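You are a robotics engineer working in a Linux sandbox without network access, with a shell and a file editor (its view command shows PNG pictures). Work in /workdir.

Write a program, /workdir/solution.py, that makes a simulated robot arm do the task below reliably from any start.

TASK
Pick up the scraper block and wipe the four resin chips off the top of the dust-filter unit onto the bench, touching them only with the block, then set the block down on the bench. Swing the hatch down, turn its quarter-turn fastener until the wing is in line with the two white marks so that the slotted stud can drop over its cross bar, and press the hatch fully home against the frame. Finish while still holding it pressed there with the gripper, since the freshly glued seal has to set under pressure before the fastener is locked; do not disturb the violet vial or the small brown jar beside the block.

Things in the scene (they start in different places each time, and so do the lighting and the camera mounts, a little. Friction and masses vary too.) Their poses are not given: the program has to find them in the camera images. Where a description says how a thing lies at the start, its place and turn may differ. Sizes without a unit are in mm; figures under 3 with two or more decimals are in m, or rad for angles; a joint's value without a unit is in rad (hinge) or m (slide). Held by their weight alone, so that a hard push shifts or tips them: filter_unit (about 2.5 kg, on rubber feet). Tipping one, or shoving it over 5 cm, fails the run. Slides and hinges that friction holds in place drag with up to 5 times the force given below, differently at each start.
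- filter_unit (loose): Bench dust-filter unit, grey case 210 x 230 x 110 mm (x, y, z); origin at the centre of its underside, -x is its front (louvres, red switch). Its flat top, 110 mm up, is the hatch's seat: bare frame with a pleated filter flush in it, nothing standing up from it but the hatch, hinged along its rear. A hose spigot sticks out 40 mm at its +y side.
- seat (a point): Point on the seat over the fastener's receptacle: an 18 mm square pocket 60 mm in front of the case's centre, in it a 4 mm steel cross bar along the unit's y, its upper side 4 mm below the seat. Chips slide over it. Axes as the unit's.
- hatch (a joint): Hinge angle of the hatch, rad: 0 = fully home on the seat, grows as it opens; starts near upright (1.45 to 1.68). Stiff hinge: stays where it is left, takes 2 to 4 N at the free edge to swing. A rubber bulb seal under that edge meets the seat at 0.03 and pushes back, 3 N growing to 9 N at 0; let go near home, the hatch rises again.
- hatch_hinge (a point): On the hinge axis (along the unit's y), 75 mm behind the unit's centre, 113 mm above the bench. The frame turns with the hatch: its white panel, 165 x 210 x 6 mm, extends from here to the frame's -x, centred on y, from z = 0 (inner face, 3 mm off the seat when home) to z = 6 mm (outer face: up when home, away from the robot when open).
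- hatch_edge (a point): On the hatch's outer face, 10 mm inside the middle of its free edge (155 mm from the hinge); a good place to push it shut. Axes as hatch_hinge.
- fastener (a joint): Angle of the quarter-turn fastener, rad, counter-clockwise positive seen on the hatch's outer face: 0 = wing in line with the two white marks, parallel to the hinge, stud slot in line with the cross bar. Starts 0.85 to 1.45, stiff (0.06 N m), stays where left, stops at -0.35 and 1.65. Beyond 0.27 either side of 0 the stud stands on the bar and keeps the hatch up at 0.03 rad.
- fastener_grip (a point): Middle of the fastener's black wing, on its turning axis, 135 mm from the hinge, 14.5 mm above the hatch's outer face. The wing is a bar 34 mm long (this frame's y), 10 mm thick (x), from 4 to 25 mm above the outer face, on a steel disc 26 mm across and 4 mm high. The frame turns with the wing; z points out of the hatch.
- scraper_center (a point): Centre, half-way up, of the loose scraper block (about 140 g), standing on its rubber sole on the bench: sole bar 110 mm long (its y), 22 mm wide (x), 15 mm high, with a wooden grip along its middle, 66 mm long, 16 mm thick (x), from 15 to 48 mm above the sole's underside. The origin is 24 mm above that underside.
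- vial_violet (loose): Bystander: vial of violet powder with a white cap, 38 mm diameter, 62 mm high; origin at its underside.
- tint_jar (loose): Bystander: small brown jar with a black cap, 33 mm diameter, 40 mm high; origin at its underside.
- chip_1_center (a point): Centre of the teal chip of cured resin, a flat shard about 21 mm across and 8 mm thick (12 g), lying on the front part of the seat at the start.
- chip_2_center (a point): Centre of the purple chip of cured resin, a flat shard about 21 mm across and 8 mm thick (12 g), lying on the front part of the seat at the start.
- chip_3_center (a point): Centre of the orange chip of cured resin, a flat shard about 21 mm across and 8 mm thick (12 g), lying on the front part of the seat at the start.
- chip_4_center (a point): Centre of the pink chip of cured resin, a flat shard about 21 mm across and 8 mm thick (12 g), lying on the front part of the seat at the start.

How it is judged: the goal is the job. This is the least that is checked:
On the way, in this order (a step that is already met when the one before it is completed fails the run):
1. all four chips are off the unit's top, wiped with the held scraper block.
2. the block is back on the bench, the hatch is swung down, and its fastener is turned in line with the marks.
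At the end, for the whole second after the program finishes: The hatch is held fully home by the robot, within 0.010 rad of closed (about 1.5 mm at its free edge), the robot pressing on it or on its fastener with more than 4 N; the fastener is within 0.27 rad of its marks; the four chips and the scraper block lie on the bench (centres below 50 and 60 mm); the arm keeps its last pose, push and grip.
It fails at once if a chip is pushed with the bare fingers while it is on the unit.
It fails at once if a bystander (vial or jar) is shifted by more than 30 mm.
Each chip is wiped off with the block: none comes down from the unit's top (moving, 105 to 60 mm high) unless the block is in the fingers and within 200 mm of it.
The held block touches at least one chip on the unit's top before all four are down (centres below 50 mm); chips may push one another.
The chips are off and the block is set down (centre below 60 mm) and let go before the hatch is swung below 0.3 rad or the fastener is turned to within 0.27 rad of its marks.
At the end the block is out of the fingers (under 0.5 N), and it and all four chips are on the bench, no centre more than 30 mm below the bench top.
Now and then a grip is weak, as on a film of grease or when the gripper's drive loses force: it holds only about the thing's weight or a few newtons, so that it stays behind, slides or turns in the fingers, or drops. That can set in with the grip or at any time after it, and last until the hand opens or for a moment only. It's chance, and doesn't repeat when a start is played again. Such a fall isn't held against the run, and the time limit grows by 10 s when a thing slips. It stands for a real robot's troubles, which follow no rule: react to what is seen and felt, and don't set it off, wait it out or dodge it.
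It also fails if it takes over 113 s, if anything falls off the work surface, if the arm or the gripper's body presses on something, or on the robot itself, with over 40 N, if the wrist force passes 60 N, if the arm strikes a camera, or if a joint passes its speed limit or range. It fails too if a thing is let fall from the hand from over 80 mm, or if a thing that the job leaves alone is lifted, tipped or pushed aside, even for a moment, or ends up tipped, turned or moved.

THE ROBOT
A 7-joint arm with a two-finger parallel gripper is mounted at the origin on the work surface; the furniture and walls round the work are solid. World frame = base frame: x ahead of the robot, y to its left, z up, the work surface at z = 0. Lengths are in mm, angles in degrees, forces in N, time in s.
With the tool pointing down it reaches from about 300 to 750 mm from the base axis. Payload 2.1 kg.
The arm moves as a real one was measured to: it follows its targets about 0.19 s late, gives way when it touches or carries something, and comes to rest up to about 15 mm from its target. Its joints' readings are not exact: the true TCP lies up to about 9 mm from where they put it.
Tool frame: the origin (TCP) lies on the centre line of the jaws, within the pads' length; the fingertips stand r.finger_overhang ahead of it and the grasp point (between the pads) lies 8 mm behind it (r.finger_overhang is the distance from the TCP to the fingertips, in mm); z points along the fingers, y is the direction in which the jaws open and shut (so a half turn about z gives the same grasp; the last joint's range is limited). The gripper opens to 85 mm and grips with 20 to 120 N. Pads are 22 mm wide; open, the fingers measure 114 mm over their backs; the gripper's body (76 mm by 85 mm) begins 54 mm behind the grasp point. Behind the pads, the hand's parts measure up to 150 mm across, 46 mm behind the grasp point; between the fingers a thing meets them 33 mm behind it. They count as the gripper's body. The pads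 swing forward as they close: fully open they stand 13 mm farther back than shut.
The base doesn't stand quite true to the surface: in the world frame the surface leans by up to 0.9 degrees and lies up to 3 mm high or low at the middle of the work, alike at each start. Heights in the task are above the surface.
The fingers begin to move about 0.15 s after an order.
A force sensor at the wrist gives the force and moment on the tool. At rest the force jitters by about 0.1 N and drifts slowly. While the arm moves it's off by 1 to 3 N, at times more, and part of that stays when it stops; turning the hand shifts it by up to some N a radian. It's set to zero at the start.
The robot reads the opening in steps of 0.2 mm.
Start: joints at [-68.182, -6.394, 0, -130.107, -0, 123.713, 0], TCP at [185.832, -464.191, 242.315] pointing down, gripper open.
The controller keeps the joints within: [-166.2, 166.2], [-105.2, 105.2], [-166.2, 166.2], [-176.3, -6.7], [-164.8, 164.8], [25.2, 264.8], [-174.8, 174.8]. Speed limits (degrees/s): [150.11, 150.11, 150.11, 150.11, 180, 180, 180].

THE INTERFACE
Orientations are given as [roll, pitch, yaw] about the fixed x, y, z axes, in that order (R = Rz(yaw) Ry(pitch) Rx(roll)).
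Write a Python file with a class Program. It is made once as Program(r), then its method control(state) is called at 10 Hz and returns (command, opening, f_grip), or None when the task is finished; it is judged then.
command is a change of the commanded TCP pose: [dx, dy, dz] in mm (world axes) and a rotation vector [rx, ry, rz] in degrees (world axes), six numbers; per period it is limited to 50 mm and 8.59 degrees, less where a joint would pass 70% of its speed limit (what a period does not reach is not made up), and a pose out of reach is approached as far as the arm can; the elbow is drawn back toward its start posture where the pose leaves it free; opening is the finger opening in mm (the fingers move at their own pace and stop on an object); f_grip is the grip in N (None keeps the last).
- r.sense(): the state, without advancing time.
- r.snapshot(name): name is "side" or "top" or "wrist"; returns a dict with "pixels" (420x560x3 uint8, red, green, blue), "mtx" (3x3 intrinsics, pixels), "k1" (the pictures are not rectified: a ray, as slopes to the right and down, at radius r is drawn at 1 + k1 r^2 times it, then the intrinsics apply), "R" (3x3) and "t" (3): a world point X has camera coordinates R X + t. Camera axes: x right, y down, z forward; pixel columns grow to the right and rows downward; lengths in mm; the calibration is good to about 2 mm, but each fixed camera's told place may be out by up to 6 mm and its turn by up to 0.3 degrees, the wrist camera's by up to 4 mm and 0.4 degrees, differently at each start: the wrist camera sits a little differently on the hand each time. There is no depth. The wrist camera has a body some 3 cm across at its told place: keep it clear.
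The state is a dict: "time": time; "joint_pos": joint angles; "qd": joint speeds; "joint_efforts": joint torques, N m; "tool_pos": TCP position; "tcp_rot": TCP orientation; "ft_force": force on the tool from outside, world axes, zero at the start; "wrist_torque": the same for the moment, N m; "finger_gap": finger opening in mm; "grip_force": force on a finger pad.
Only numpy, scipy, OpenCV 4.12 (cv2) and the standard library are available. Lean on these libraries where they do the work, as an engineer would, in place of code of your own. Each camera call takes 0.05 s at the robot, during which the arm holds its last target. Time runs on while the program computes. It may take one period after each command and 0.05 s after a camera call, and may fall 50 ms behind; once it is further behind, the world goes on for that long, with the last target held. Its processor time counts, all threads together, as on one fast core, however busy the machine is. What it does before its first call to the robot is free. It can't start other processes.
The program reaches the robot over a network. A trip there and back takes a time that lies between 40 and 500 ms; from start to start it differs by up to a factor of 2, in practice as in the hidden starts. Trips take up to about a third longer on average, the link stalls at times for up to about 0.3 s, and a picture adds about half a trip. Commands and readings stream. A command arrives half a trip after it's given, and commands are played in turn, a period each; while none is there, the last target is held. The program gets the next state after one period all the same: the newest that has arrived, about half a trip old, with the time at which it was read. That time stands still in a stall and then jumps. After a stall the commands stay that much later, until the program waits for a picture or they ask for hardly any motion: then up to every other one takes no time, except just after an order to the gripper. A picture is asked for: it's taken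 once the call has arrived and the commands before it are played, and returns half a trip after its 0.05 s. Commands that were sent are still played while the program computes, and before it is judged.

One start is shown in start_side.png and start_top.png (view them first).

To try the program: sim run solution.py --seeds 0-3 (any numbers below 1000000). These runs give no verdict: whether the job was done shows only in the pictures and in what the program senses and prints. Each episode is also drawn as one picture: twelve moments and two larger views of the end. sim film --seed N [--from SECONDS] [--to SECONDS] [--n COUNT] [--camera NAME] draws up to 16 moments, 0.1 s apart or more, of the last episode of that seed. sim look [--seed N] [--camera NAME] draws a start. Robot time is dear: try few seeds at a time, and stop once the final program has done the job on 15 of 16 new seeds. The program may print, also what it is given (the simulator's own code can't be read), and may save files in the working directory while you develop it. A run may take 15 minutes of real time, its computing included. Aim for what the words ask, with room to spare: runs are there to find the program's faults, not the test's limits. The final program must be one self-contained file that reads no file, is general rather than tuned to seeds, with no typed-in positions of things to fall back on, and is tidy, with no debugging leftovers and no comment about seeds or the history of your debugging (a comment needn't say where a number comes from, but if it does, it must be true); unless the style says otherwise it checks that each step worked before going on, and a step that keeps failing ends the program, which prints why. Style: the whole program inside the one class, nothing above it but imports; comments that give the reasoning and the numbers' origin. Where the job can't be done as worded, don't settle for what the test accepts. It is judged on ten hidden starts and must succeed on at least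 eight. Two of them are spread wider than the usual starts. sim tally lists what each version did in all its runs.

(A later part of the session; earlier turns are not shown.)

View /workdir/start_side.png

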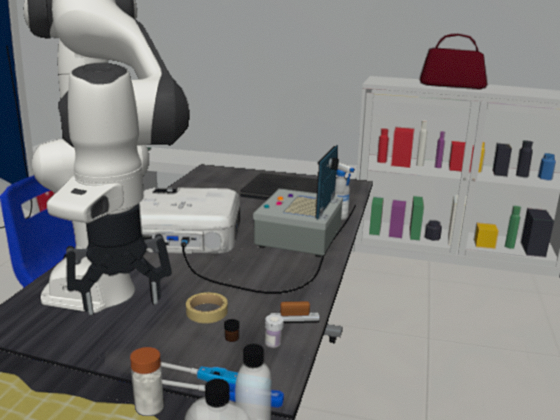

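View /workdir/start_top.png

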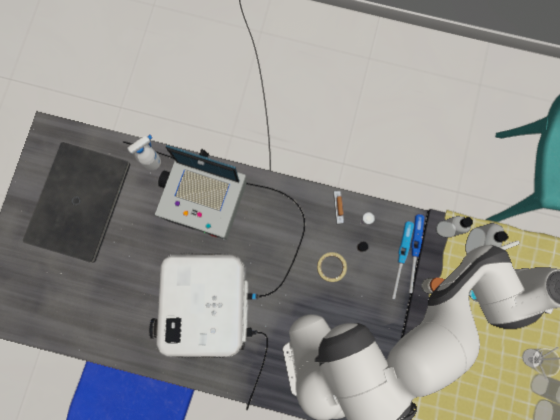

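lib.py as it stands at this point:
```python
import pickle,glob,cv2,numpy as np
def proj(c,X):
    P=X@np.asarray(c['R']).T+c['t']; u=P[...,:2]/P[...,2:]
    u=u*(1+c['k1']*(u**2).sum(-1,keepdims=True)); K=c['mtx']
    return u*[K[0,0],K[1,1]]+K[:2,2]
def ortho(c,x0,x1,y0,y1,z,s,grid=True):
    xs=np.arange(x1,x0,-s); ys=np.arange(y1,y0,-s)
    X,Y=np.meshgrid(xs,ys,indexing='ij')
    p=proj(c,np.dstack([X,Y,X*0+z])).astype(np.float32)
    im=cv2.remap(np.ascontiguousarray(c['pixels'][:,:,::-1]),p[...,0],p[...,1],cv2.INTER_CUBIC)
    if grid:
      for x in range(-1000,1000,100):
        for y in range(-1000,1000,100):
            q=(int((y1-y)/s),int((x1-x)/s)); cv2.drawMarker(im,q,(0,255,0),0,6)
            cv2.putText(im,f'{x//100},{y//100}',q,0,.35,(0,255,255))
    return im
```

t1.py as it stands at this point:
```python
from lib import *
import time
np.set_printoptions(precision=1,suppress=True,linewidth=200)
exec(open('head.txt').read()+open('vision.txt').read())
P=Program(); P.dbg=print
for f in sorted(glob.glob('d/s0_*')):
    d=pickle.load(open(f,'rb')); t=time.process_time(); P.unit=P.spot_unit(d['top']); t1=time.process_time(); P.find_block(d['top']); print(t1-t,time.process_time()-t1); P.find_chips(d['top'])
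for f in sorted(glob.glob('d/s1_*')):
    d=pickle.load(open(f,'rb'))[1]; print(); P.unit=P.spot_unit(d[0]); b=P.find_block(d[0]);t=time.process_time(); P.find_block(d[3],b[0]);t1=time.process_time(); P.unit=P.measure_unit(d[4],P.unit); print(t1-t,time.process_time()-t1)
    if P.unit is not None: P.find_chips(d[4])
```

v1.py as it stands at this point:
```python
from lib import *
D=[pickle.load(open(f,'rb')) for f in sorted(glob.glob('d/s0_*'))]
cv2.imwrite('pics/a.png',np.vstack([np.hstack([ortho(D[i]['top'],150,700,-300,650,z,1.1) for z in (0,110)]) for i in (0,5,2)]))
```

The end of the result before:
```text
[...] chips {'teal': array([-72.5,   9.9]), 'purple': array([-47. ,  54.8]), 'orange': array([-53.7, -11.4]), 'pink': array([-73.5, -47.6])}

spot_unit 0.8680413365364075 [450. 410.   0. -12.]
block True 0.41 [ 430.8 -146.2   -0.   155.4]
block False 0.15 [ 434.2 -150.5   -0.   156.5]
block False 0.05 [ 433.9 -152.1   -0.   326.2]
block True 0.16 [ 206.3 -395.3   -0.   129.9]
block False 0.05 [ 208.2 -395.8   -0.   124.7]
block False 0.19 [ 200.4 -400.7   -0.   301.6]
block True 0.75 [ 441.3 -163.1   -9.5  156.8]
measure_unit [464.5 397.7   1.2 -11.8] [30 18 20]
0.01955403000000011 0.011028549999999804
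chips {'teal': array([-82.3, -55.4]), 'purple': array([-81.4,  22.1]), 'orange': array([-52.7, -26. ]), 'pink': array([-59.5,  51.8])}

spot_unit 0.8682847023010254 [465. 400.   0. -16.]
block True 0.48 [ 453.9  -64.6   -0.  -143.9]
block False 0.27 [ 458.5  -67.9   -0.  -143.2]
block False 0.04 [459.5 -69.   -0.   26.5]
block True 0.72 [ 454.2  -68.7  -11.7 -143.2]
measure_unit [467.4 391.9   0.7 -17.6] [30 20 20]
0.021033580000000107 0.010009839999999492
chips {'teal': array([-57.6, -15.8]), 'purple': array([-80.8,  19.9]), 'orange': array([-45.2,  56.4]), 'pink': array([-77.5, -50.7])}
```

```bash
cd /workdir; python3 - <<'E'
s=open('vision.txt').read()
a=s.index("        is_light = light > 0.7"); b=s.index("    def find_block")
s=s[:a]+'''        # How well the sole explains the shades round the wood tells the block from other
        # brown things, and tells on which side a fallen block has its sole.
        likeness = np.corrcoef(shade(plate, rubber)[~is_wood], light[~is_wood])[0, 1]
        self.dbg('   ', round(overlap, 2), round(likeness, 2)) #D
        return overlap * (1 + likeness) / 2, pose

'''+s[b:]
s=s.replace('''        def misfit(p):
            grip, plate, rubber = draw(p)
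            shade = ground + plate * (bright - ground) + rubber * (40 - ground)
            return np.r_[grip - is_wood, (shade - light) / 130 * ~is_wood,''','''        def shade(plate, rubber):
            return ground + plate * (bright - ground) + rubber * (40 - ground)

        def misfit(p):
            grip, plate, rubber = draw(p)
            return np.r_[grip - is_wood, (shade(plate, rubber) - light) / 130 * ~is_wood,''')
open('vision.txt','w').write(s)
E
python3 t1.py | grep -A1 '^    ' | grep -v '^--' | paste - - | grep -v 'False.*\[ *[34]'
```

```text
    0.64 0.92	block True 0.62 [ 398.2 -210.4   -0.  -151.4]
    0.52 0.22	block True 0.31 [ 213.1 -407.8   -0.   129.8]
    0.41 0.02	block False 0.21 [ 212.5 -406.3   -0.   130.1]
    0.41 0.17	block False 0.24 [ 206.3 -412.4   -0.   302.9]
    0.67 0.91	block True 0.64 [ 453.9  -64.6   -0.  -143.9]
    0.64 0.6	block True 0.52 [ 430.8 -146.2   -0.   155.4]
    0.52 0.14	block True 0.3 [ 206.3 -395.3   -0.   129.9]
    0.4 0.02	block False 0.2 [ 208.2 -395.8   -0.   124.7]
    0.39 0.15	block False 0.22 [ 200.4 -400.7   -0.   301.6]
    0.62 0.8	block True 0.56 [ 481.1  -26.5   -0.  -147.5]
    0.68 0.54	block True 0.53 [ 423.  -184.9   -0.   154.2]
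    0.65 0.81	block True 0.59 [ 409.8 -218.2   -0.  -165.4]
    0.61 0.72	block True 0.53 [485.1 -33.4  -0.   48. ]
    0.64 0.7	block True 0.54 [487.6 -32.5  -0.   46.7]
    0.58 0.11	block True 0.32 [ 206.3 -406.2   -0.   133.4]
    0.54 0.01	block False 0.27 [ 213.2 -408.7   -0.   127.5]
    0.53 0.06	block False 0.28 [ 201.8 -416.4   -0.   302.9]
    0.64 0.92	block True 0.62 [ 398.2 -210.4   -0.  -151.4]
    0.52 0.22	block True 0.31 [ 213.1 -407.8   -0.   129.8]
    0.41 0.02	block False 0.21 [ 212.5 -406.3   -0.   130.1]
    0.41 0.17	block False 0.24 [ 206.3 -412.4   -0.   302.9]
    0.86 0.89	block True 0.81 [ 400.8 -218.4  -10.3 -150.8]
    0.64 0.6	block True 0.52 [ 430.8 -146.2   -0.   155.4]
    0.52 0.14	block True 0.3 [ 206.3 -395.3   -0.   129.9]
    0.4 0.02	block False 0.2 [ 208.2 -395.8   -0.   124.7]
    0.39 0.15	block False 0.22 [ 200.4 -400.7   -0.   301.6]
    0.88 0.53	block True 0.67 [ 441.3 -163.1   -9.5  156.8]
    0.67 0.91	block True 0.64 [ 453.9  -64.6   -0.  -143.9]
    0.87 0.72	block True 0.75 [ 454.2  -68.7  -11.7 -143.2]
```

```bash
cd /workdir; sed -i 's|overlap \* (1 + likeness) / 2|overlap * (1 + 2 * likeness) / 3|' vision.txt
python3 - <<'E'
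s=open('head.txt').read()
s=s.replace('''    # Sizes from''','''    class Dropped(Exception):
        """The block has left the fingers."""

    # Sizes from''')
open('head.txt','w').write(s)
E
cat > motion.txt <<'E'
    # Periods from giving a command to reading its effect: the arm's lag plus a network trip.
    LAG = 5

    def __init__(self, r):
        self.r = r
        self.state = r.sense()
        self.fresh = True                   # False while the link stalls
        # The commanded pose is the wanted one plus a trim against the joints' stiction.
        self.aim, self.yaw = self.position(), float(self.state["tcp_rot"][2])
        self.trim = np.zeros(6)
        self.sent = self.position(), self.attitude()
        self.opening, self.grip = 85.0, 40.0
        self.held_gap = None                # finger gap on the block while it is held
        self.job = self.run()

    def control(self, state):
        self.fresh = state["time"] > self.state["time"]
        self.state = state
        try:
            return next(self.job, None)
        except self.Failure as why:
            print(f"Stopped: {why}.")
            return None

    # ------------------------------------------------------------------ motion

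    def position(self):
        return np.array(self.state["tool_pos"], float)

    def attitude(self):
        return Rotation.from_euler("xyz", self.state["tcp_rot"], degrees=True)

    def force(self):
        return np.array(self.state["ft_force"], float)

    def pointing_down(self):
        return Rotation.from_euler("xyz", [180, 0, self.yaw], degrees=True)

    def pose_error(self):
        turn = (self.pointing_down() * self.attitude().inv()).as_rotvec(degrees=True)
        return np.r_[self.aim - self.position(), turn]

    def tick(self, periods=1):
        for _ in range(periods):
            place = self.aim + self.trim[:3]
            attitude = Rotation.from_rotvec(self.trim[3:], degrees=True) * self.pointing_down()
            turn = (attitude * self.sent[1].inv()).as_rotvec(degrees=True)
            command = np.r_[place - self.sent[0], turn]
            self.sent = place, attitude
            yield command, self.opening, self.grip
            if self.held_gap is not None and self.state["finger_gap"] < self.held_gap / 2:
                self.held_gap = None
                raise self.Dropped

    @staticmethod
    def ramp(duration, blend=0.4):
        """Progress from 0 to 1, period by period: an even speed with soft ends."""
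        cruise = np.ones(max(1, int(np.ceil(duration * 10))))
        speed = np.convolve(cruise, np.ones(int(blend * 10) + 1))
        return np.cumsum(speed) / speed.sum()

    def move(self, *points, yaw=None, speed=300.0):
        """Through the points in free air. 75 degrees/s leaves the last joint speed to spare."""
        path = np.array([self.aim, *points], float)
        marks = np.r_[0, np.cumsum(np.linalg.norm(np.diff(path, axis=0), axis=1) + 1e-6)]
        start, swing = self.yaw, 0.0 if yaw is None else yaw - self.yaw
        for u in self.ramp(max(marks[-1] / speed, abs(swing) / 75)):
            self.aim = np.array([np.interp(u * marks[-1], marks, axis) for axis in path.T])
            self.yaw = start + u * swing
            yield from self.tick()

    def come_to_rest(self):
        yield from self.tick(self.LAG - 2)
        for _ in range(15):
            before = self.pose_error()
            yield from self.tick()
            if self.fresh and abs(self.pose_error() - before).max() < 0.5:
                return

    def settle(self, tolerance=2.0):
        """Trims until the measured pose is within `tolerance` mm, and 0.4 of that in degrees."""
        yield from self.come_to_rest()
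        allowed = tolerance * np.repeat([1.0, 0.4], 3)
        given = [np.zeros(6)]
        for _ in range(20):
            error = self.pose_error()
            if (abs(error) < allowed).all():
                break
            # Corrections that are still on their way must not be given twice.
            given.append(0.6 * self.fresh * (error - sum(given[-self.LAG:])))
            self.trim = self.trim + given[-1]
            yield from self.tick()
        self.dbg('settle', len(given), self.pose_error(), self.trim) #D
        if abs(self.pose_error()[:3]).max() > 10:
            raise self.Failure("the arm does not reach its target")

    def fingers(self, opening, grip=None):
        """Orders the fingers and waits until they stand still; returns their gap."""
        self.opening, self.grip = opening, grip or self.grip
        yield from self.tick(self.LAG)
        calm = 0
        for _ in range(25):
            before = self.state["finger_gap"]
            yield from self.tick()
            gap = self.state["finger_gap"]
            arrived = abs(gap - opening) < 2 or self.state["grip_force"] > 0.2
            calm = calm + self.fresh if arrived and abs(gap - before) < 0.3 else 0
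            if calm >= 2:
                break
        return self.state["finger_gap"]

    def touch_down(self, zero, lowest, threshold=4.0, speed=15.0):
        """Sinks until the upward force exceeds the reading `zero` by `threshold`.

        The default threshold is just over the sensor's error in motion.
        """
        while self.force()[2] - zero[2] < threshold:
            if self.position()[2] < lowest or self.aim[2] < lowest - 40:
                return False
            self.aim[2] -= 0.1 * speed * self.fresh
            yield from self.tick()
        return True

    def lean(self, zero, wanted):
        """One period's correction toward pressing down with `wanted` N."""
        excess = self.force()[2] - zero[2] - wanted
        self.aim[2] += np.clip(0.07 * excess, -1.0, 1.5) * self.fresh
        return excess

    def press(self, zero, wanted, tolerance=1.5):
        steady = 0
        for _ in range(60):
            steady = steady + self.fresh if abs(self.lean(zero, wanted)) < tolerance else 0
            if steady >= 3:
                return True
            yield from self.tick()
        return False

    def rise_to(self, z):
        return np.r_[self.aim[:2], max(z, self.aim[2])]

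E
cat > task.txt <<'E'

    # ------------------------------------------------------------------ the chips

    def lookout(self):
        """Beside the unit, where the wrist camera sees the seat past the held block."""
        return self.to_world(self.unit, [-50, -155, 290])

    def pick_block(self, rough):
        pose, upright = rough
        bearing = np.degrees(np.arctan2(pose[1], pose[0]))
        yaw = bearing + self.wrap(pose[3] - bearing, 180)
        view = self.to_world(np.r_[pose[:3], yaw], [35, 0, 135])
        yield from self.move(self.rise_to(270), np.r_[view[:2], 270], view, yaw=yaw)
        yield from self.come_to_rest()
        pose, upright = self.find_block(self.r.snapshot("wrist"), pose)
        yaw += self.wrap(pose[3] - yaw, 180)
        self.hold_z = 24 + self.r.finger_overhang
        yield from self.move(pose[:3] + [0, 0, 75], yaw=yaw, speed=150)
        yield from self.settle()
        yield from self.move(pose[:3] + [0, 0, self.hold_z], speed=60)
        yield from self.settle()
        self.held_gap = yield from self.fingers(0, 80)
        self.dbg('gap', self.held_gap, self.force(), self.state['grip_force']) #D
        self.home = np.r_[pose[:3], yaw]
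        self.r.snapshot("wrist")
        yield from self.move(self.aim + [0, 0, 100], self.lookout(), yaw=self.unit[3])

    def wipe(self, chips):
        spots = np.array(list(chips.values()))
        x = np.clip((spots[:, 0].min() + spots[:, 0].max()) / 2, -65, -5)
        start = min(spots[:, 1].max() + 38, self.CASE_Y + 3)
        level = self.SEAT_Z + self.hold_z
        path = self.to_world(self.unit, [(x, start - 30, level + 50), (x, start, level + 22)])
        yield from self.move(*path, yaw=self.unit[3], speed=220)
        yield from self.settle()
        zero = self.force()
        yield from self.touch_down(zero, self.unit[2] + level - 15)
        self.dbg('touch', self.to_local(self.unit, self.position()), level) #D
        yield from self.press(zero, 5)
        for u in self.ramp((start + self.CASE_Y) / 50):
            y = start - u * (start + self.CASE_Y)
            self.aim[:2] = self.to_world(self.unit, [x, y, 0])[:2]
            self.lean(zero, 5)
            yield from self.tick()
        yield from self.come_to_rest()
        self.dbg('end', self.to_local(self.unit, self.position())) #D
        yield from self.move(self.to_world(self.unit, [x, -140, level + 10]), self.lookout(), speed=150)

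    def run(self):
        top = self.r.snapshot("top")
        self.unit = self.spot_unit(top)
        self.opening = 38
        yield from self.pick_block(self.find_block(top))
        for _ in range(3):
            yield from self.come_to_rest()
            shot = self.r.snapshot("wrist")
            self.unit = self.measure_unit(shot, self.unit)
            chips = self.find_chips(shot)
            if not chips: break
            yield from self.wipe(chips)
        spot = self.home[:3] + [0, 0, self.hold_z]
        yield from self.move(spot + [0, 0, 110], spot + [0, 0, 20], yaw=self.home[3])
        yield from self.settle(3)
        yield from self.touch_down(self.force(), spot[2] - 15)
        self.dbg('put', self.position() - spot) #D
        self.held_gap = None
        yield from self.fingers(38)
        yield from self.move(self.aim + [0, 0, 100])
        self.opening = 0
        W = lambda p: self.to_world(self.unit, p)
        yield from self.move(W([123, -190, 320]), W([123, -55, 320]), W([123, -55, 268]), yaw=self.unit[3])
        yield from self.settle(3)
        zero = self.force()
        for u in self.ramp(5):
            a = 102 - 92 * u
            self.aim = W(self.on_hatch(a, 145, -55) + [11, 0, 11])
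            yield from self.tick()
        yield from self.come_to_rest()
        yield from self.touch_down(zero, 110, 15)
        yield from self.press(zero, 22)
        self.dbg('hatch', self.to_local(self.unit, self.position())) #D
        yield from self.move(self.aim + [0, 0, 60], W([-20, 0, 200]))
        yield from self.come_to_rest()
        self.r.snapshot("wrist")
        yield from self.move(W([-60, 0, 200]) + self.turn(self.unit[3] + 155) @ [40, 0, 0], yaw=self.unit[3] + 155)
        yield from self.come_to_rest()
        self.r.snapshot("wrist")
        self.r.snapshot("side")
E
cat > dev.txt <<'E'


import pickle, time
np.set_printoptions(precision=1, suppress=True, linewidth=200)
Base = Program
class RW:
    def __init__(s, r): s.r = r; s.pics = []; s.finger_overhang = r.finger_overhang
    def sense(s): return s.r.sense()
    def snapshot(s, n):
        d = s.r.snapshot(n); s.pics.append(dict(d, name=n, st=s.r.sense(), unit=getattr(s.P, 'unit', None))); return d
class Program(Base):
    def __init__(s, r):
        s.log = []; s.id = str(time.time_ns())[3:13]; print('id', s.id); super().__init__(RW(r)); s.r.P = s
    def dbg(s, *a): print('%.1f' % s.state['time'], *a)
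    def control(s, st):
        c = None
        try:
            c = super().control(st); s.log.append((st, s.aim.copy(), s.yaw, s.trim.copy(), s.pose_error()))
        finally:
            if c is None or len(s.log) % 100 == 0: pickle.dump((s.log, s.r.pics, getattr(s,'unit',None)), open('d/r_%s.pkl' % s.id, 'wb'))
        return c
E
cat > mk.sh <<'E'
cat head.txt motion.txt vision.txt task.txt > full.py; cat full.py dev.txt > dev.py; grep -v '#D$' full.py > solution.py
E
cat > lg.py <<'E'
from lib import *
import sys
np.set_printoptions(precision=1,suppress=True,linewidth=200)
L,pics,U=pickle.load(open('d/r_%s.pkl'%sys.argv[1],'rb'))
c,s=np.cos(np.radians(U[3])),np.sin(np.radians(U[3])); R=np.array([[c,-s,0],[s,c,0],[0,0,1]])
if len(sys.argv)>2:
  for st,aim,yaw,trim,e in L[::int(sys.argv[4])]:
    if float(sys.argv[2])<=st['time']<=float(sys.argv[3]): print('%.1f'%st['time'],(st['tool_pos']-U[:3])@R,e[:3]@R,e[3:]@R,'F',st['ft_force']@R,'%.2f %.1f %.0f'%(st['wrist_torque'][2],st['finger_gap'],st['grip_force']))
else:
  im=[p['pixels'][:,:,::-1] for p in pics]; im+=[im[0]*0]*(-len(im)%3)
  cv2.imwrite('pics/a.png',np.vstack([np.hstack(im[i:i+3]) for i in range(0,len(im),3)]))
E
sh mk.sh; sim run dev.py --seeds 0-2
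```

```text
seed 0: ran (56.39 s, 0.29 s of it while the program computed)
  peaks (forces smoothed over 0.04 s; joint_speed as a share of its limit): {'wrist_N': 23.94, 'joint_speed': 0.48}
  printed:
    id 9215856155
    0.0 spot_unit 0.7894811034202576 [480. 295.   0. -32.]
    0.0     0.64 0.92
    0.0 block True 0.61 [ 398.2 -210.4   -0.  -151.4]
    0.0     0.44 0.78
    0.0 block False 0.38 [ 402.1 -216.6   -0.  -151. ]
    0.0     0.45 -0.1
    0.0 block False 0.12 [ 402.2 -216.3   -0.    27.3]
    0.0     0.52 0.22
    0.0 block True 0.25 [ 213.1 -407.8   -0.   129.8]
    0.0     0.41 0.02
    0.0 block False 0.14 [ 212.5 -406.3   -0.   130.1]
    0.0     0.41 0.17
    0.0 block False 0.18 [ 206.3 -412.4   -0.   302.9]
    3.3     0.87 0.95
    3.3 block True 0.84 [ 398.8 -215.9   -9.3 -150.8]
    5.4 settle 5 [-0.7 -1.  -0.2 -0.5 -0.2  0.6] [ 0.3 -2.2  0.2 -0.9 -0.4  0.9]
    7.6 settle 8 [ 1.9 -0.8 -1.1  0.1  0.1 -0.2] [ 3.5 -3.7 -1.  -0.9 -0.4  0.7]
    8.3 gap 14.697 [-2.2  0.3  2.5] 78.13322067260742
    11.7 measure_unit [485.7 290.7   2.4 -32.6] [30 20 20]
    11.7 chips {'teal': array([-72.4,  10.1]), 'purple': array([-47.1,  54.9]), 'orange': array([-53.4, -10.8]), 'pink': array([-73.3, -47.7])}
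    15.9 settle 16 [-1.1 -1.8  1.9  0.2  0.   0.3] [ 1.5  2.8  9.   1.1 -0.6  0.2]
    18.7 touch [-58.9  90.9 137.6] 145.0
    24.0 end [ -59.1 -103.4  135.7]
    26.1 measure_unit [486.3 290.7   2.  -32.7] [30 20 20]
    26.1 chips {}
    30.6 settle 11 [-0.6  0.2 -2.8 -0.3  0.3 -0.8] [ 4.2 -3.6  3.4 -1.  -0.7 -0.1]
    32.7 put [ 0.1 -0.1  0.8]
    38.9 settle 15 [-2.8  0.5 -1.   0.7  0.3  0.1] [-4.2  2.8  4.7  1.  -1.  -0.7]
    49.6 hatch [-65.8 -51.7 129.6]
seed 1: ran (55.63 s, 0.37 s of it while the program computed)
  peaks (forces smoothed over 0.04 s; joint_speed as a share of its limit): {'wrist_N': 23.0, 'joint_speed': 0.39}
  printed:
    id 9215856159
    0.0 spot_unit 0.8680413365364075 [450. 410.   0. -12.]
    0.0     0.64 0.6
    0.0 block True 0.47 [ 430.8 -146.2   -0.   155.4]
    0.0     0.4 0.28
    0.0 block False 0.21 [ 434.2 -150.5   -0.   156.5]
    0.0     0.41 0.02
    0.0 block False 0.14 [ 433.9 -152.1   -0.   326.2]
    0.0     0.52 0.14
    0.0 block True 0.22 [ 206.3 -395.3   -0.   129.9]
    0.0     0.4 0.02
    0.0 block False 0.14 [ 208.2 -395.8   -0.   124.7]
    0.0     0.39 0.15
    0.0 block False 0.17 [ 200.4 -400.7   -0.   301.6]
    3.5     0.9 0.57
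    3.5 block True 0.64 [ 438.  -166.   -10.6  156. ]
    3.5     0.56 0.22
    3.5 block False 0.27 [ 445.  -178.5  -62.1  156.9]
    3.5     0.52 -0.01
    3.5 block False 0.17 [ 445.4 -184.4  -80.5  333. ]
    5.9 settle 5 [ 0.4 -1.5  0.6 -0.5 -0.5  0.7] [ 1.1 -1.9  0.8 -0.6 -0.6  0.9]
    8.5 settle 11 [ 2.  -0.2 -1.1  0.1  0.  -0.3] [ 5.5 -3.  -1.7 -0.5 -0.5  0.5]
    9.3 gap 14.903999999999998 [-0.7  1.4  3.4] 78.40607643127441
    12.8 measure_unit [463.6 396.4   1.6 -11.8] [30 20 20]
    12.8 chips {'teal': array([-82.3, -55.4]), 'purple': array([-81.3,  22.9]), 'orange': array([-52.5, -26.2]), 'pink': array([-59.7,  51.8])}
    16.5 settle 8 [-0.7  0.5  1.6  0.4  0.  -0.2] [ 2.4  4.9  4.5  0.8 -0.3 -0.3]
    19.3 touch [-62.8  89.9 136. ] 145.0
    24.6 end [ -60.4 -101.1  134.7]
    26.7 measure_unit [464.2 395.9   0.7 -11.8] [30 20 20]
    26.7 chips {}
    30.9 settle 7 [ 0.1 -2.3  0.5 -0.5 -0.1  0.3] [ 3.4 -0.5  5.4 -0.  -0.6  0.3]
    33.0 put [-1.   2.   0.8]
    37.7 settle 1 [-1.9  2.4 -0.5  0.1 -0.5  0.1] [ 3.4 -0.5  5.4 -0.  -0.6  0.3]
    48.2 hatch [-58.5 -52.  130.8]
seed 2: ran (57.71 s, 0.22 s of it while the program computed)
  peaks (forces smoothed over 0.04 s; joint_speed as a share of its limit): {'wrist_N': 22.67, 'joint_speed': 0.42}
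  printed:
    id 9215856311
    0.0 spot_unit 0.8682847023010254 [465. 400.   0. -16.]
    0.0     0.67 0.91
    0.0 block True 0.63 [ 453.9  -64.6   -0.  -143.9]
    0.0     0.44 0.65
    0.0 block False 0.34 [ 458.5  -67.9   -0.  -143.2]
    0.0     0.45 0.05
    0.0 block False 0.17 [459.5 -69.   -0.   26.5]
    3.7     0.9 0.93
    3.7 block True 0.86 [ 453.1  -70.2   -9.7 -143.6]
    5.9 settle 5 [-0.3 -1.  -0.2 -0.4 -0.4  0.6] [ 1.  -1.6  0.1 -0.6 -0.7  0.9]
    8.5 settle 11 [ 1.7  0.4 -0.9  0.1  0.1 -0.3] [ 5.9 -1.4 -1.5 -0.5 -0.6  0.4]
    9.2 gap 14.903999999999998 [-1.2  0.6  2.4] 78.29550862312317
    12.4 measure_unit [466.7 390.    2.1 -17.6] [30 20 20]
    12.4 chips {'teal': array([-57.8, -15.4]), 'purple': array([-80.7,  20.3]), 'orange': array([-45.2,  56.1]), 'pink': array([-77.5, -50.5])}
    17.2 settle 21 [-1.6 -2.  -0.4 -0.1 -0.   0.2] [-1.4  2.7  8.9  1.1 -0.4  0.6]
    20.6 touch [-64.   90.9 135.7] 145.0
    25.9 end [ -62.2 -103.4  134.1]
    28.0 measure_unit [467.  390.    1.6 -17.5] [30 20 20]
    28.0 chips {}
    32.2 settle 12 [ 2.3 -1.1 -2.9 -0.5  0.  -0.4] [ 6.8 -1.8  2.6 -0.6 -0.8  0. ]
    34.1 put [-0.6 -0.   0.2]
    39.7 settle 13 [-2.8  0.6  0.2  0.4  0.1  0.3] [-3.3  1.5  4.8  0.9 -0.6 -0.3]
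    50.7 hatch [-64.3 -52.7 130. ]
seed 0 drawn, picture: /workdir/pics/film_14_0.png
seed 1 drawn, picture: /workdir/pics/film_14_1.png
seed 2 drawn, picture: /workdir/pics/film_14_2.png
3 run
```

```bash
cd /workdir; python3 lg.py 9215856159; python3 lg.py 9215856159 18 25.5 3; python3 lg.py 9215856159 37.5 49 2; python3 lg.py 9215856155 38.5 50 4
```

View /workdir/pics/a.png

View /workdir/pics/film_14_1.png

```text
18.2 [-63.4  90.2 151.5] [ -2.3   0.  -10.6] [0.4 0.3 0.8] F [ 0.2  0.5 -0.7] 0.01 14.9 78
18.5 [-63.4  90.2 147. ] [ -2.3   0.  -10.6] [0.4 0.3 0.8] F [-0.1  0.7 -0.7] 0.01 14.9 78
18.8 [-63.5  90.2 142.5] [ -2.3  -0.  -10.6] [0.4 0.3 0.8] F [ 0.3  0.6 -0.9] 0.01 14.9 78
19.1 [-63.5  90.3 138. ] [ -2.2  -0.  -10.6] [0.4 0.3 0.8] F [ 0.1  0.1 -1.4] 0.01 14.9 78
19.4 [-63.6  90.4 136.8] [ -2.2  -0.1 -11.1] [0.4 0.3 0.8] F [-0.6 -0.8  2.9] -0.04 14.9 78
19.7 [-63.6  90.4 136.7] [ -2.1  -6.2 -10.8] [0.4 0.4 0.8] F [-1.2 -1.5  4.7] -0.06 14.9 79
20.0 [-63.6  90.4 136.6] [ -2.1 -20.1 -10.3] [0.4 0.4 0.9] F [-1.9 -1.8  6.5] -0.05 14.9 79
20.3 [-63.6  89.6 136.5] [ -2.1 -34.4  -9.6] [-0.2  0.4  0.7] F [-1.9  1.9  5.8] 0.05 14.9 79
20.6 [-62.6  84.1 136.5] [ -3.1 -43.8  -9.3] [-1.   0.7  0.5] F [-1.1  3.3  5. ] 0.02 14.9 79
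20.9 [-61.2  70.6 136.5] [ -4.5 -45.3  -9.1] [-1.   0.9  0.6] F [-0.4  3.4  4.3] -0.01 14.9 79
21.2 [-60.9  54.7 136.4] [ -4.8 -44.4  -8.8] [-0.8  0.9  0.7] F [-0.6  3.6  4.3] -0.02 14.9 79
21.5 [-60.7  38.7 136.3] [ -5.1 -43.3  -8.5] [-0.8  0.8  0.7] F [-0.4  3.7  4.3] -0.02 14.9 79
21.8 [-60.6  23.3 136.2] [ -5.1 -42.9  -8.1] [-0.7  0.8  0.7] F [0.2 3.7 5.2] -0.02 14.9 79
22.1 [-60.5   8.4 136.2] [ -5.2 -43.   -8. ] [-0.6  0.8  0.7] F [0.4 4.1 3.9] -0.02 14.9 79
22.4 [-60.5  -7.5 136.1] [ -5.2 -42.2  -7.8] [-0.6  0.8  0.7] F [0.6 3.2 4.1] -0.02 14.9 79
22.7 [-60.5 -22.7 136. ] [ -5.2 -41.9  -7.5] [-0.5  0.7  0.6] F [0.7 2.8 4.2] -0.02 14.9 79
23.0 [-60.4 -38.  135.9] [ -5.3 -41.6  -7.3] [-0.4  0.7  0.6] F [0.3 3.5 3.7] -0.02 14.9 79
23.3 [-60.4 -52.9 135.8] [ -5.3 -41.7  -7.3] [-0.4  0.7  0.6] F [-0.2  3.5  4.2] -0.01 14.9 79
23.6 [-60.4 -68.5 135.7] [ -5.3 -40.   -7.2] [-0.4  0.7  0.6] F [0.2 2.9 3.8] -0.01 14.9 79
23.9 [-60.4 -83.8 135.6] [ -5.3 -30.8  -7.1] [-0.3  0.6  0.6] F [0.4 3.1 3.6] -0.02 14.9 79
24.2 [-60.6 -96.2 135.6] [ -5.  -18.4  -7. ] [-0.3  0.6  0.6] F [0.1 3.3 3.4] -0.00 14.9 80
24.5 [ -61.  -100.6  135.5] [ -4.6 -14.   -7. ] [-0.4  0.6  0.6] F [0.7 3.2 2.9] 0.01 14.9 81
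24.8 [ -61.  -100.7  135.5] [ -4.7 -25.6   5.8] [-0.4  0.6  0.6] F [0.4 3.3 3.2] 0.01 14.9 81
25.1 [ -61.  -103.   135.6] [ -2.4 -38.9  40.8] [-0.3  0.6  0.6] F [0.6 2.4 1. ] 0.02 14.9 81
25.4 [ -59.2 -121.2  143.1] [  0.6 -25.5  76.3] [-0.3  0.4  0.8] F [-0.5  0.5 -1.4] 0.01 14.9 80
37.7 [125.4 -56.9 268.5] [-4.3  1.9 -3.6] [ 0.2 -0.5  0.1] F [0.2 0.6 0.4] 0.01 0.0 0
37.9 [125.3 -56.3 267.8] [-8.7  1.3 -2. ] [ 0.4 -0.2  0.1] F [0.1 0.7 0.4] 0.01 0.0 0
38.1 [125.9 -56.6 267.3] [-17.6   1.6   0.1] [ 0.6 -0.   0.1] F [-0.   0.6  0.2] 0.01 0.0 0
38.3 [125.3 -55.6 266.8] [-26.3   0.6   1.7] [ 0.8  0.2 -0. ] F [0.8 0.4 0.2] 0.00 0.0 0
38.5 [121.  -54.1 266.5] [-31.2  -0.9   2.6] [ 1.   0.2 -0.3] F [0.8 0.8 0.1] 0.01 0.0 0
38.7 [112.6 -53.3 268.1] [-32.2  -1.7   0.9] [ 1.   0.2 -0.7] F [0.4 0.9 0.1] 0.01 0.0 0
38.9 [103.3 -53.3 269.9] [-32.1  -1.7  -1.6] [ 1.   0.2 -1. ] F [-0.2  0.4 -0.5] 0.01 0.0 0
39.1 [ 94.  -53.6 270.4] [-32.1  -1.4  -3.3] [ 1.   0.2 -1.1] F [-0.2  1.1  0.5] 0.01 0.0 0
39.3 [ 85.7 -53.4 270.1] [-32.9  -1.6  -4.9] [ 1.   0.4 -1.2] F [ 4.4 -0.1 -1.3] 0.03 -0.0 3
39.5 [ 85.3 -53.7 270.2] [-41.5  -1.3  -7.4] [ 0.5  1.2 -1. ] F [6.  1.6 0.1] -0.02 0.0 3
39.7 [ 80.4 -53.6 270.3] [-45.5  -1.4 -10.4] [ 0.4  1.6 -0.9] F [6.4 0.9 1.3] -0.01 0.0 3
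39.9 [ 73.3 -53.5 270. ] [-47.   -1.5 -13.7] [ 0.4  1.7 -0.9] F [5.3 0.9 1.8] -0.01 0.0 3
40.1 [ 61.9 -53.3 268.9] [-43.9  -1.7 -16.7] [ 0.5  1.8 -1. ] F [4.7 0.6 1.9] 0.00 0.0 3
40.3 [ 54.6 -53.2 267.7] [-44.7  -1.8 -20.1] [ 0.5  1.9 -1. ] F [5.5 1.5 3.6] 0.00 0.0 3
40.5 [ 46.2 -53.1 265.8] [-44.   -1.9 -23.4] [ 0.4  1.8 -1. ] F [4.7 0.9 4.1] -0.00 0.0 3
40.7 [ 36.7 -52.9 263. ] [-42.   -2.1 -26.3] [ 0.4  1.8 -1. ] F [3.8 0.4 4.7] 0.01 0.0 3
40.9 [ 27.2 -52.7 259.6] [-39.6  -2.3 -28.9] [ 0.4  1.7 -1. ] F [2.9 1.3 5.7] 0.00 0.0 3
41.1 [ 18.3 -52.5 255.6] [-37.3  -2.5 -31.5] [ 0.4  1.6 -1.1] F [2.9 0.6 7.1] 0.01 -0.0 3
41.3 [  9.1 -52.4 250.8] [-34.4  -2.6 -33.6] [ 0.4  1.5 -1.1] F [2.3 0.9 7.7] 0.01 -0.0 2
41.5 [  0.1 -52.1 244.7] [-31.1  -2.9 -34.8] [ 0.4  1.4 -1.1] F [1.5 0.3 7.7] 0.02 -0.0 2
41.7 [ -7.8 -51.9 237.5] [-28.5  -3.1 -35.2] [ 0.4  1.3 -1.1] F [0.2 1.3 6.9] 0.00 -0.0 2
41.9 [-15.  -51.6 229.7] [-26.   -3.4 -35.5] [ 0.5  1.2 -1.1] F [0.4 0.5 6.9] -0.00 -0.0 2
42.1 [-21.7 -51.4 221.8] [-23.6  -3.6 -35.9] [ 0.5  1.1 -1.1] F [-0.6  0.4  7.3] 0.01 -0.0 2
42.3 [-28.3 -51.2 213.7] [-20.7  -3.8 -36.4] [ 0.5  0.9 -1.2] F [-0.4  0.2  7.7] 0.01 -0.0 2
42.5 [-34.5 -51.1 205.7] [-17.6  -3.9 -37.1] [ 0.5  0.9 -1.2] F [-0.4  0.7  6.4] 0.00 -0.0 2
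42.7 [-39.6 -51.  198.4] [-14.8  -4.  -37.8] [ 0.4  0.9 -1.2] F [-0.9  2.   6.4] 0.00 -0.0 2
42.9 [-44.  -51.  191.3] [-11.6  -4.  -35.3] [ 0.1  1.  -1.2] F [-0.6  2.8  5.3] -0.00 -0.0 2
43.1 [-48.  -50.9 183.6] [ -7.7  -4.1 -28.5] [-0.   1.1 -1.2] F [-1.3  2.8  5.4] -0.00 -0.0 2
43.3 [-51.4 -50.8 176.1] [ -4.4  -4.2 -21. ] [-0.   1.  -1.2] F [-1.7  3.   5.2] 0.00 -0.0 2
43.5 [-53.2 -50.7 171.2] [ -2.5  -4.3 -16.1] [ 0.   0.9 -1.2] F [-1.9  3.2  5.3] -0.00 -0.0 2
43.7 [-53.5 -50.7 170.4] [ -2.2  -4.3 -16.8] [ 0.   0.9 -1.2] F [-1.8  2.9  5.1] -0.00 -0.0 2
43.9 [-53.5 -50.7 170.4] [ -2.2  -4.3 -19.8] [ 0.   0.9 -1.2] F [-1.7  2.9  5.3] -0.01 -0.0 2
44.1 [-53.5 -50.7 170.4] [ -2.2  -4.3 -22.8] [ 0.   0.9 -1.2] F [-1.9  2.9  5.3] -0.01 -0.0 2
44.3 [-53.7 -50.8 169.3] [ -2.   -4.2 -24.8] [ 0.   0.9 -1.1] F [-2.3  3.1  5.1] 0.00 -0.0 2
44.5 [-54.2 -51.1 166.3] [ -1.6  -3.9 -24.7] [ 0.   0.9 -1.2] F [-2.3  2.9  5.2] -0.01 -0.0 2
44.7 [-54.7 -51.4 162.7] [ -1.1  -3.6 -24.1] [ 0.1  0.8 -1.2] F [-2.8  2.6  4.6] -0.01 -0.0 2
44.9 [-55.2 -51.6 159.4] [ -0.6  -3.4 -23.8] [ 0.1  0.8 -1.2] F [-2.5  2.4  5.2] -0.00 0.0 2
45.1 [-55.6 -51.8 156.4] [ -0.2  -3.2 -23.8] [ 0.2  0.7 -1.2] F [-3.1  2.7  5.1] -0.01 0.0 2
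45.3 [-56.  -51.9 153.1] [  0.2  -3.1 -23.5] [ 0.2  0.7 -1.2] F [-2.6  2.8  4.9] -0.01 0.0 2
45.5 [-56.3 -52.  149.8] [  0.6  -3.  -23.2] [ 0.2  0.6 -1.2] F [-3.2  2.3  5.1] -0.02 0.0 2
45.7 [-56.7 -52.1 146.6] [  0.9  -2.9 -23. ] [ 0.2  0.6 -1.2] F [-3.3  2.3  4.7] -0.02 0.0 2
45.9 [-57.  -52.2 143.4] [  1.3  -2.8 -22.8] [ 0.3  0.5 -1.2] F [-3.5  2.1  4.6] -0.02 0.0 2
46.1 [-57.5 -52.1 140.2] [  1.7  -2.9 -22.6] [ 0.3  0.5 -1.3] F [-3.7  2.9  4.7] -0.02 0.0 2
46.3 [-57.8 -52.1 137. ] [  2.1  -2.9 -22.4] [ 0.3  0.5 -1.3] F [-3.7  2.5  4.7] -0.00 0.0 2
46.5 [-58.2 -52.  134. ] [  2.4  -3.  -22.4] [ 0.3  0.4 -1.3] F [-4.   2.9  5.1] 0.00 0.0 2
46.7 [-58.3 -52.  132. ] [  2.6  -3.  -23.4] [ 0.3  0.4 -1.3] F [-4.4  1.4  7.4] 0.02 0.0 3
46.9 [-58.4 -52.  131.9] [  2.6  -3.  -26.3] [ 0.3  0.4 -1.3] F [-4.8  1.1  8.8] 0.01 0.0 4
47.1 [-58.4 -52.  131.6] [  2.7  -3.  -29. ] [ 0.3  0.5 -1.3] F [-5.1  0.4 11.1] 0.02 0.0 5
47.3 [-58.4 -52.  131.4] [  2.7  -3.  -31.8] [ 0.2  0.5 -1.3] F [-5.8 -0.3 13.4] 0.02 0.0 6
47.5 [-58.5 -52.  131.2] [  2.7  -3.  -34.6] [ 0.2  0.5 -1.3] F [-6.3 -1.  15.3] 0.03 0.0 8
47.7 [-58.5 -52.  131.1] [  2.7  -3.  -35.2] [ 0.2  0.5 -1.3] F [-6.9 -1.8 17.7] 0.03 0.0 9
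47.9 [-58.5 -52.  130.9] [  2.7  -3.  -35.5] [ 0.2  0.5 -1.3] F [-7.3 -2.4 20.2] 0.02 0.0 10
48.1 [-58.5 -52.  130.9] [  2.7  -3.  -35.6] [ 0.2  0.5 -1.3] F [-7.4 -2.8 21.2] 0.04 0.0 10
48.3 [-58.5 -52.  130.8] [  2.7  -3.  -18.9] [ 0.2  0.5 -1.3] F [-7.6 -2.8 21.6] 0.03 0.0 11
48.5 [-58.5 -52.  130.8] [ 2.7 -3.  20.1] [ 0.2  0.5 -1.3] F [-7.7 -3.  21.7] 0.03 0.0 11
48.7 [-58.5 -52.  131. ] [23.4 28.8 50.1] [ 0.2  0.6 -1.2] F [-6.8 -2.  16.5] 0.03 0.0 8
48.9 [-57.6 -52.  132. ] [35.1 48.1 64.8] [ 0.1  0.6 -1.2] F [-0.4  0.6 -0.1] 0.00 0.0 0
38.7 [127.6 -53.9 268.8] [-4.6 -1.1 -0.8] [ 0.6  0.8 -0.1] F [-0.5 -0.1 -0.3] 0.00 0.0 0
39.1 [124.5 -54.9 268.8] [-7.9 -0.1 -2.9] [0.3 0.4 0.4] F [-0.6 -0.   0.3] 0.02 0.0 0
39.5 [121.6 -54.7 267. ] [-22.5  -0.3   1.6] [0.  0.1 0.6] F [-0.9 -0.3  0.3] 0.00 0.0 0
39.9 [111.  -54.2 266.5] [-30.5  -0.8   2.5] [ 0.1 -0.   0.1] F [ 0.  -0.3  0.1] 0.01 0.0 0
40.3 [ 92.8 -53.8 269.7] [-30.9  -1.2  -2.6] [ 0.   0.1 -0.1] F [ 3.3 -0.9 -1.5] 0.00 0.0 3
40.7 [ 86.3 -53.8 270.1] [-42.5  -1.2  -7.3] [-0.6  0.8  0.2] F [ 5.9 -0.4 -0.3] -0.03 0.0 3
41.1 [ 67.6 -53.5 269.5] [-41.3  -1.5 -13.2] [-0.5  1.   0.1] F [ 5.  -0.3  1. ] -0.02 0.0 3
41.5 [ 49.3 -53.2 266.5] [-39.5  -1.8 -19. ] [-0.5  1.2  0.1] F [4.8 0.  1.6] -0.01 0.0 3
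41.9 [ 31.2 -52.8 261.3] [-36.5  -2.2 -24.5] [-0.5  1.4  0. ] F [ 3.5 -0.3  3.9] -0.01 -0.0 3
42.3 [ 13.1 -52.4 253.4] [-32.1  -2.6 -29.2] [-0.6  1.3 -0. ] F [ 3.1 -0.   4.8] -0.02 -0.0 2
42.7 [ -4.2 -52.  243. ] [-26.8  -3.  -33.1] [-0.6  1.1 -0.1] F [ 2.2 -0.2  5.2] -0.01 -0.0 2
43.1 [-20.1 -51.6 230.3] [-20.9  -3.4 -36.1] [-0.6  1.  -0.1] F [0.3 0.4 6.1] 0.00 -0.0 2
43.5 [-33.5 -51.3 216.5] [-15.4  -3.7 -39.1] [-0.8  0.9 -0.1] F [0.3 0.8 4.9] -0.01 -0.0 2
43.9 [-43.8 -51.3 203.3] [-10.7  -3.7 -42.7] [-1.3  1.1 -0.1] F [0.  1.3 4.9] -0.01 -0.0 2
44.3 [-53.3 -51.  186.9] [ -2.5  -4.  -31.8] [-1.4  1.  -0.1] F [-0.9  2.1  4.4] -0.01 -0.0 2
44.7 [-59.9 -50.7 171.5] [  4.1  -4.3 -16.4] [-1.3  0.8 -0.2] F [-1.8  2.1  4.6] -0.00 -0.0 2
45.1 [-60.7 -50.7 169.1] [  4.9  -4.3 -17.1] [-1.3  0.7 -0.1] F [-2.2  2.1  4.4] -0.01 -0.0 2
45.5 [-60.7 -50.7 169.1] [  4.9  -4.3 -23. ] [-1.3  0.7 -0.1] F [-2.2  1.9  4.5] -0.00 -0.0 2
45.9 [-61.9 -50.7 165.3] [  6.1  -4.3 -25.2] [-1.4  0.7 -0.2] F [-2.8  2.   4.8] 0.01 -0.0 2
46.3 [-63.  -51.  158.5] [  7.2  -4.  -24.4] [-1.3  0.6 -0.2] F [-3.1  1.8  4.9] 0.01 -0.0 2
46.7 [-63.7 -51.4 152.1] [  8.   -3.6 -24. ] [-1.2  0.5 -0.2] F [-4.   1.9  4.6] -0.01 -0.0 2
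47.1 [-64.3 -51.6 145.7] [  8.6  -3.4 -23.6] [-1.2  0.4 -0.2] F [-3.9  1.4  4.7] 0.00 -0.0 2
47.5 [-64.8 -51.8 139.3] [  9.1  -3.2 -23.2] [-1.1  0.4 -0.2] F [-3.9  1.6  4.2] 0.00 -0.0 2
47.9 [-65.4 -51.7 133. ] [  9.7  -3.3 -22.9] [-1.1  0.3 -0.2] F [-3.9  2.1  3.8] 0.00 -0.0 2
48.3 [-65.6 -51.7 130.7] [  9.9  -3.3 -26.6] [-1.1  0.3 -0.2] F [-4.9  0.2  8.3] 0.03 -0.0 4
48.7 [-65.7 -51.7 130.2] [ 10.   -3.3 -32.1] [-1.2  0.4 -0.2] F [-5.6 -1.7 13.4] 0.03 -0.0 6
49.1 [-65.8 -51.7 129.8] [ 10.   -3.3 -34.3] [-1.3  0.4 -0.2] F [-6.2 -3.6 18.4] 0.04 -0.0 9
49.5 [-65.8 -51.7 129.6] [ 10.1  -3.3 -34.4] [-1.3  0.4 -0.3] F [-6.9 -5.1 22. ] 0.05 0.0 11
49.9 [-65.8 -51.7 129.6] [10.1 -3.3 21.3] [-1.3  0.4 -0.3] F [-7.  -5.  21.4] 0.05 0.0 11
```

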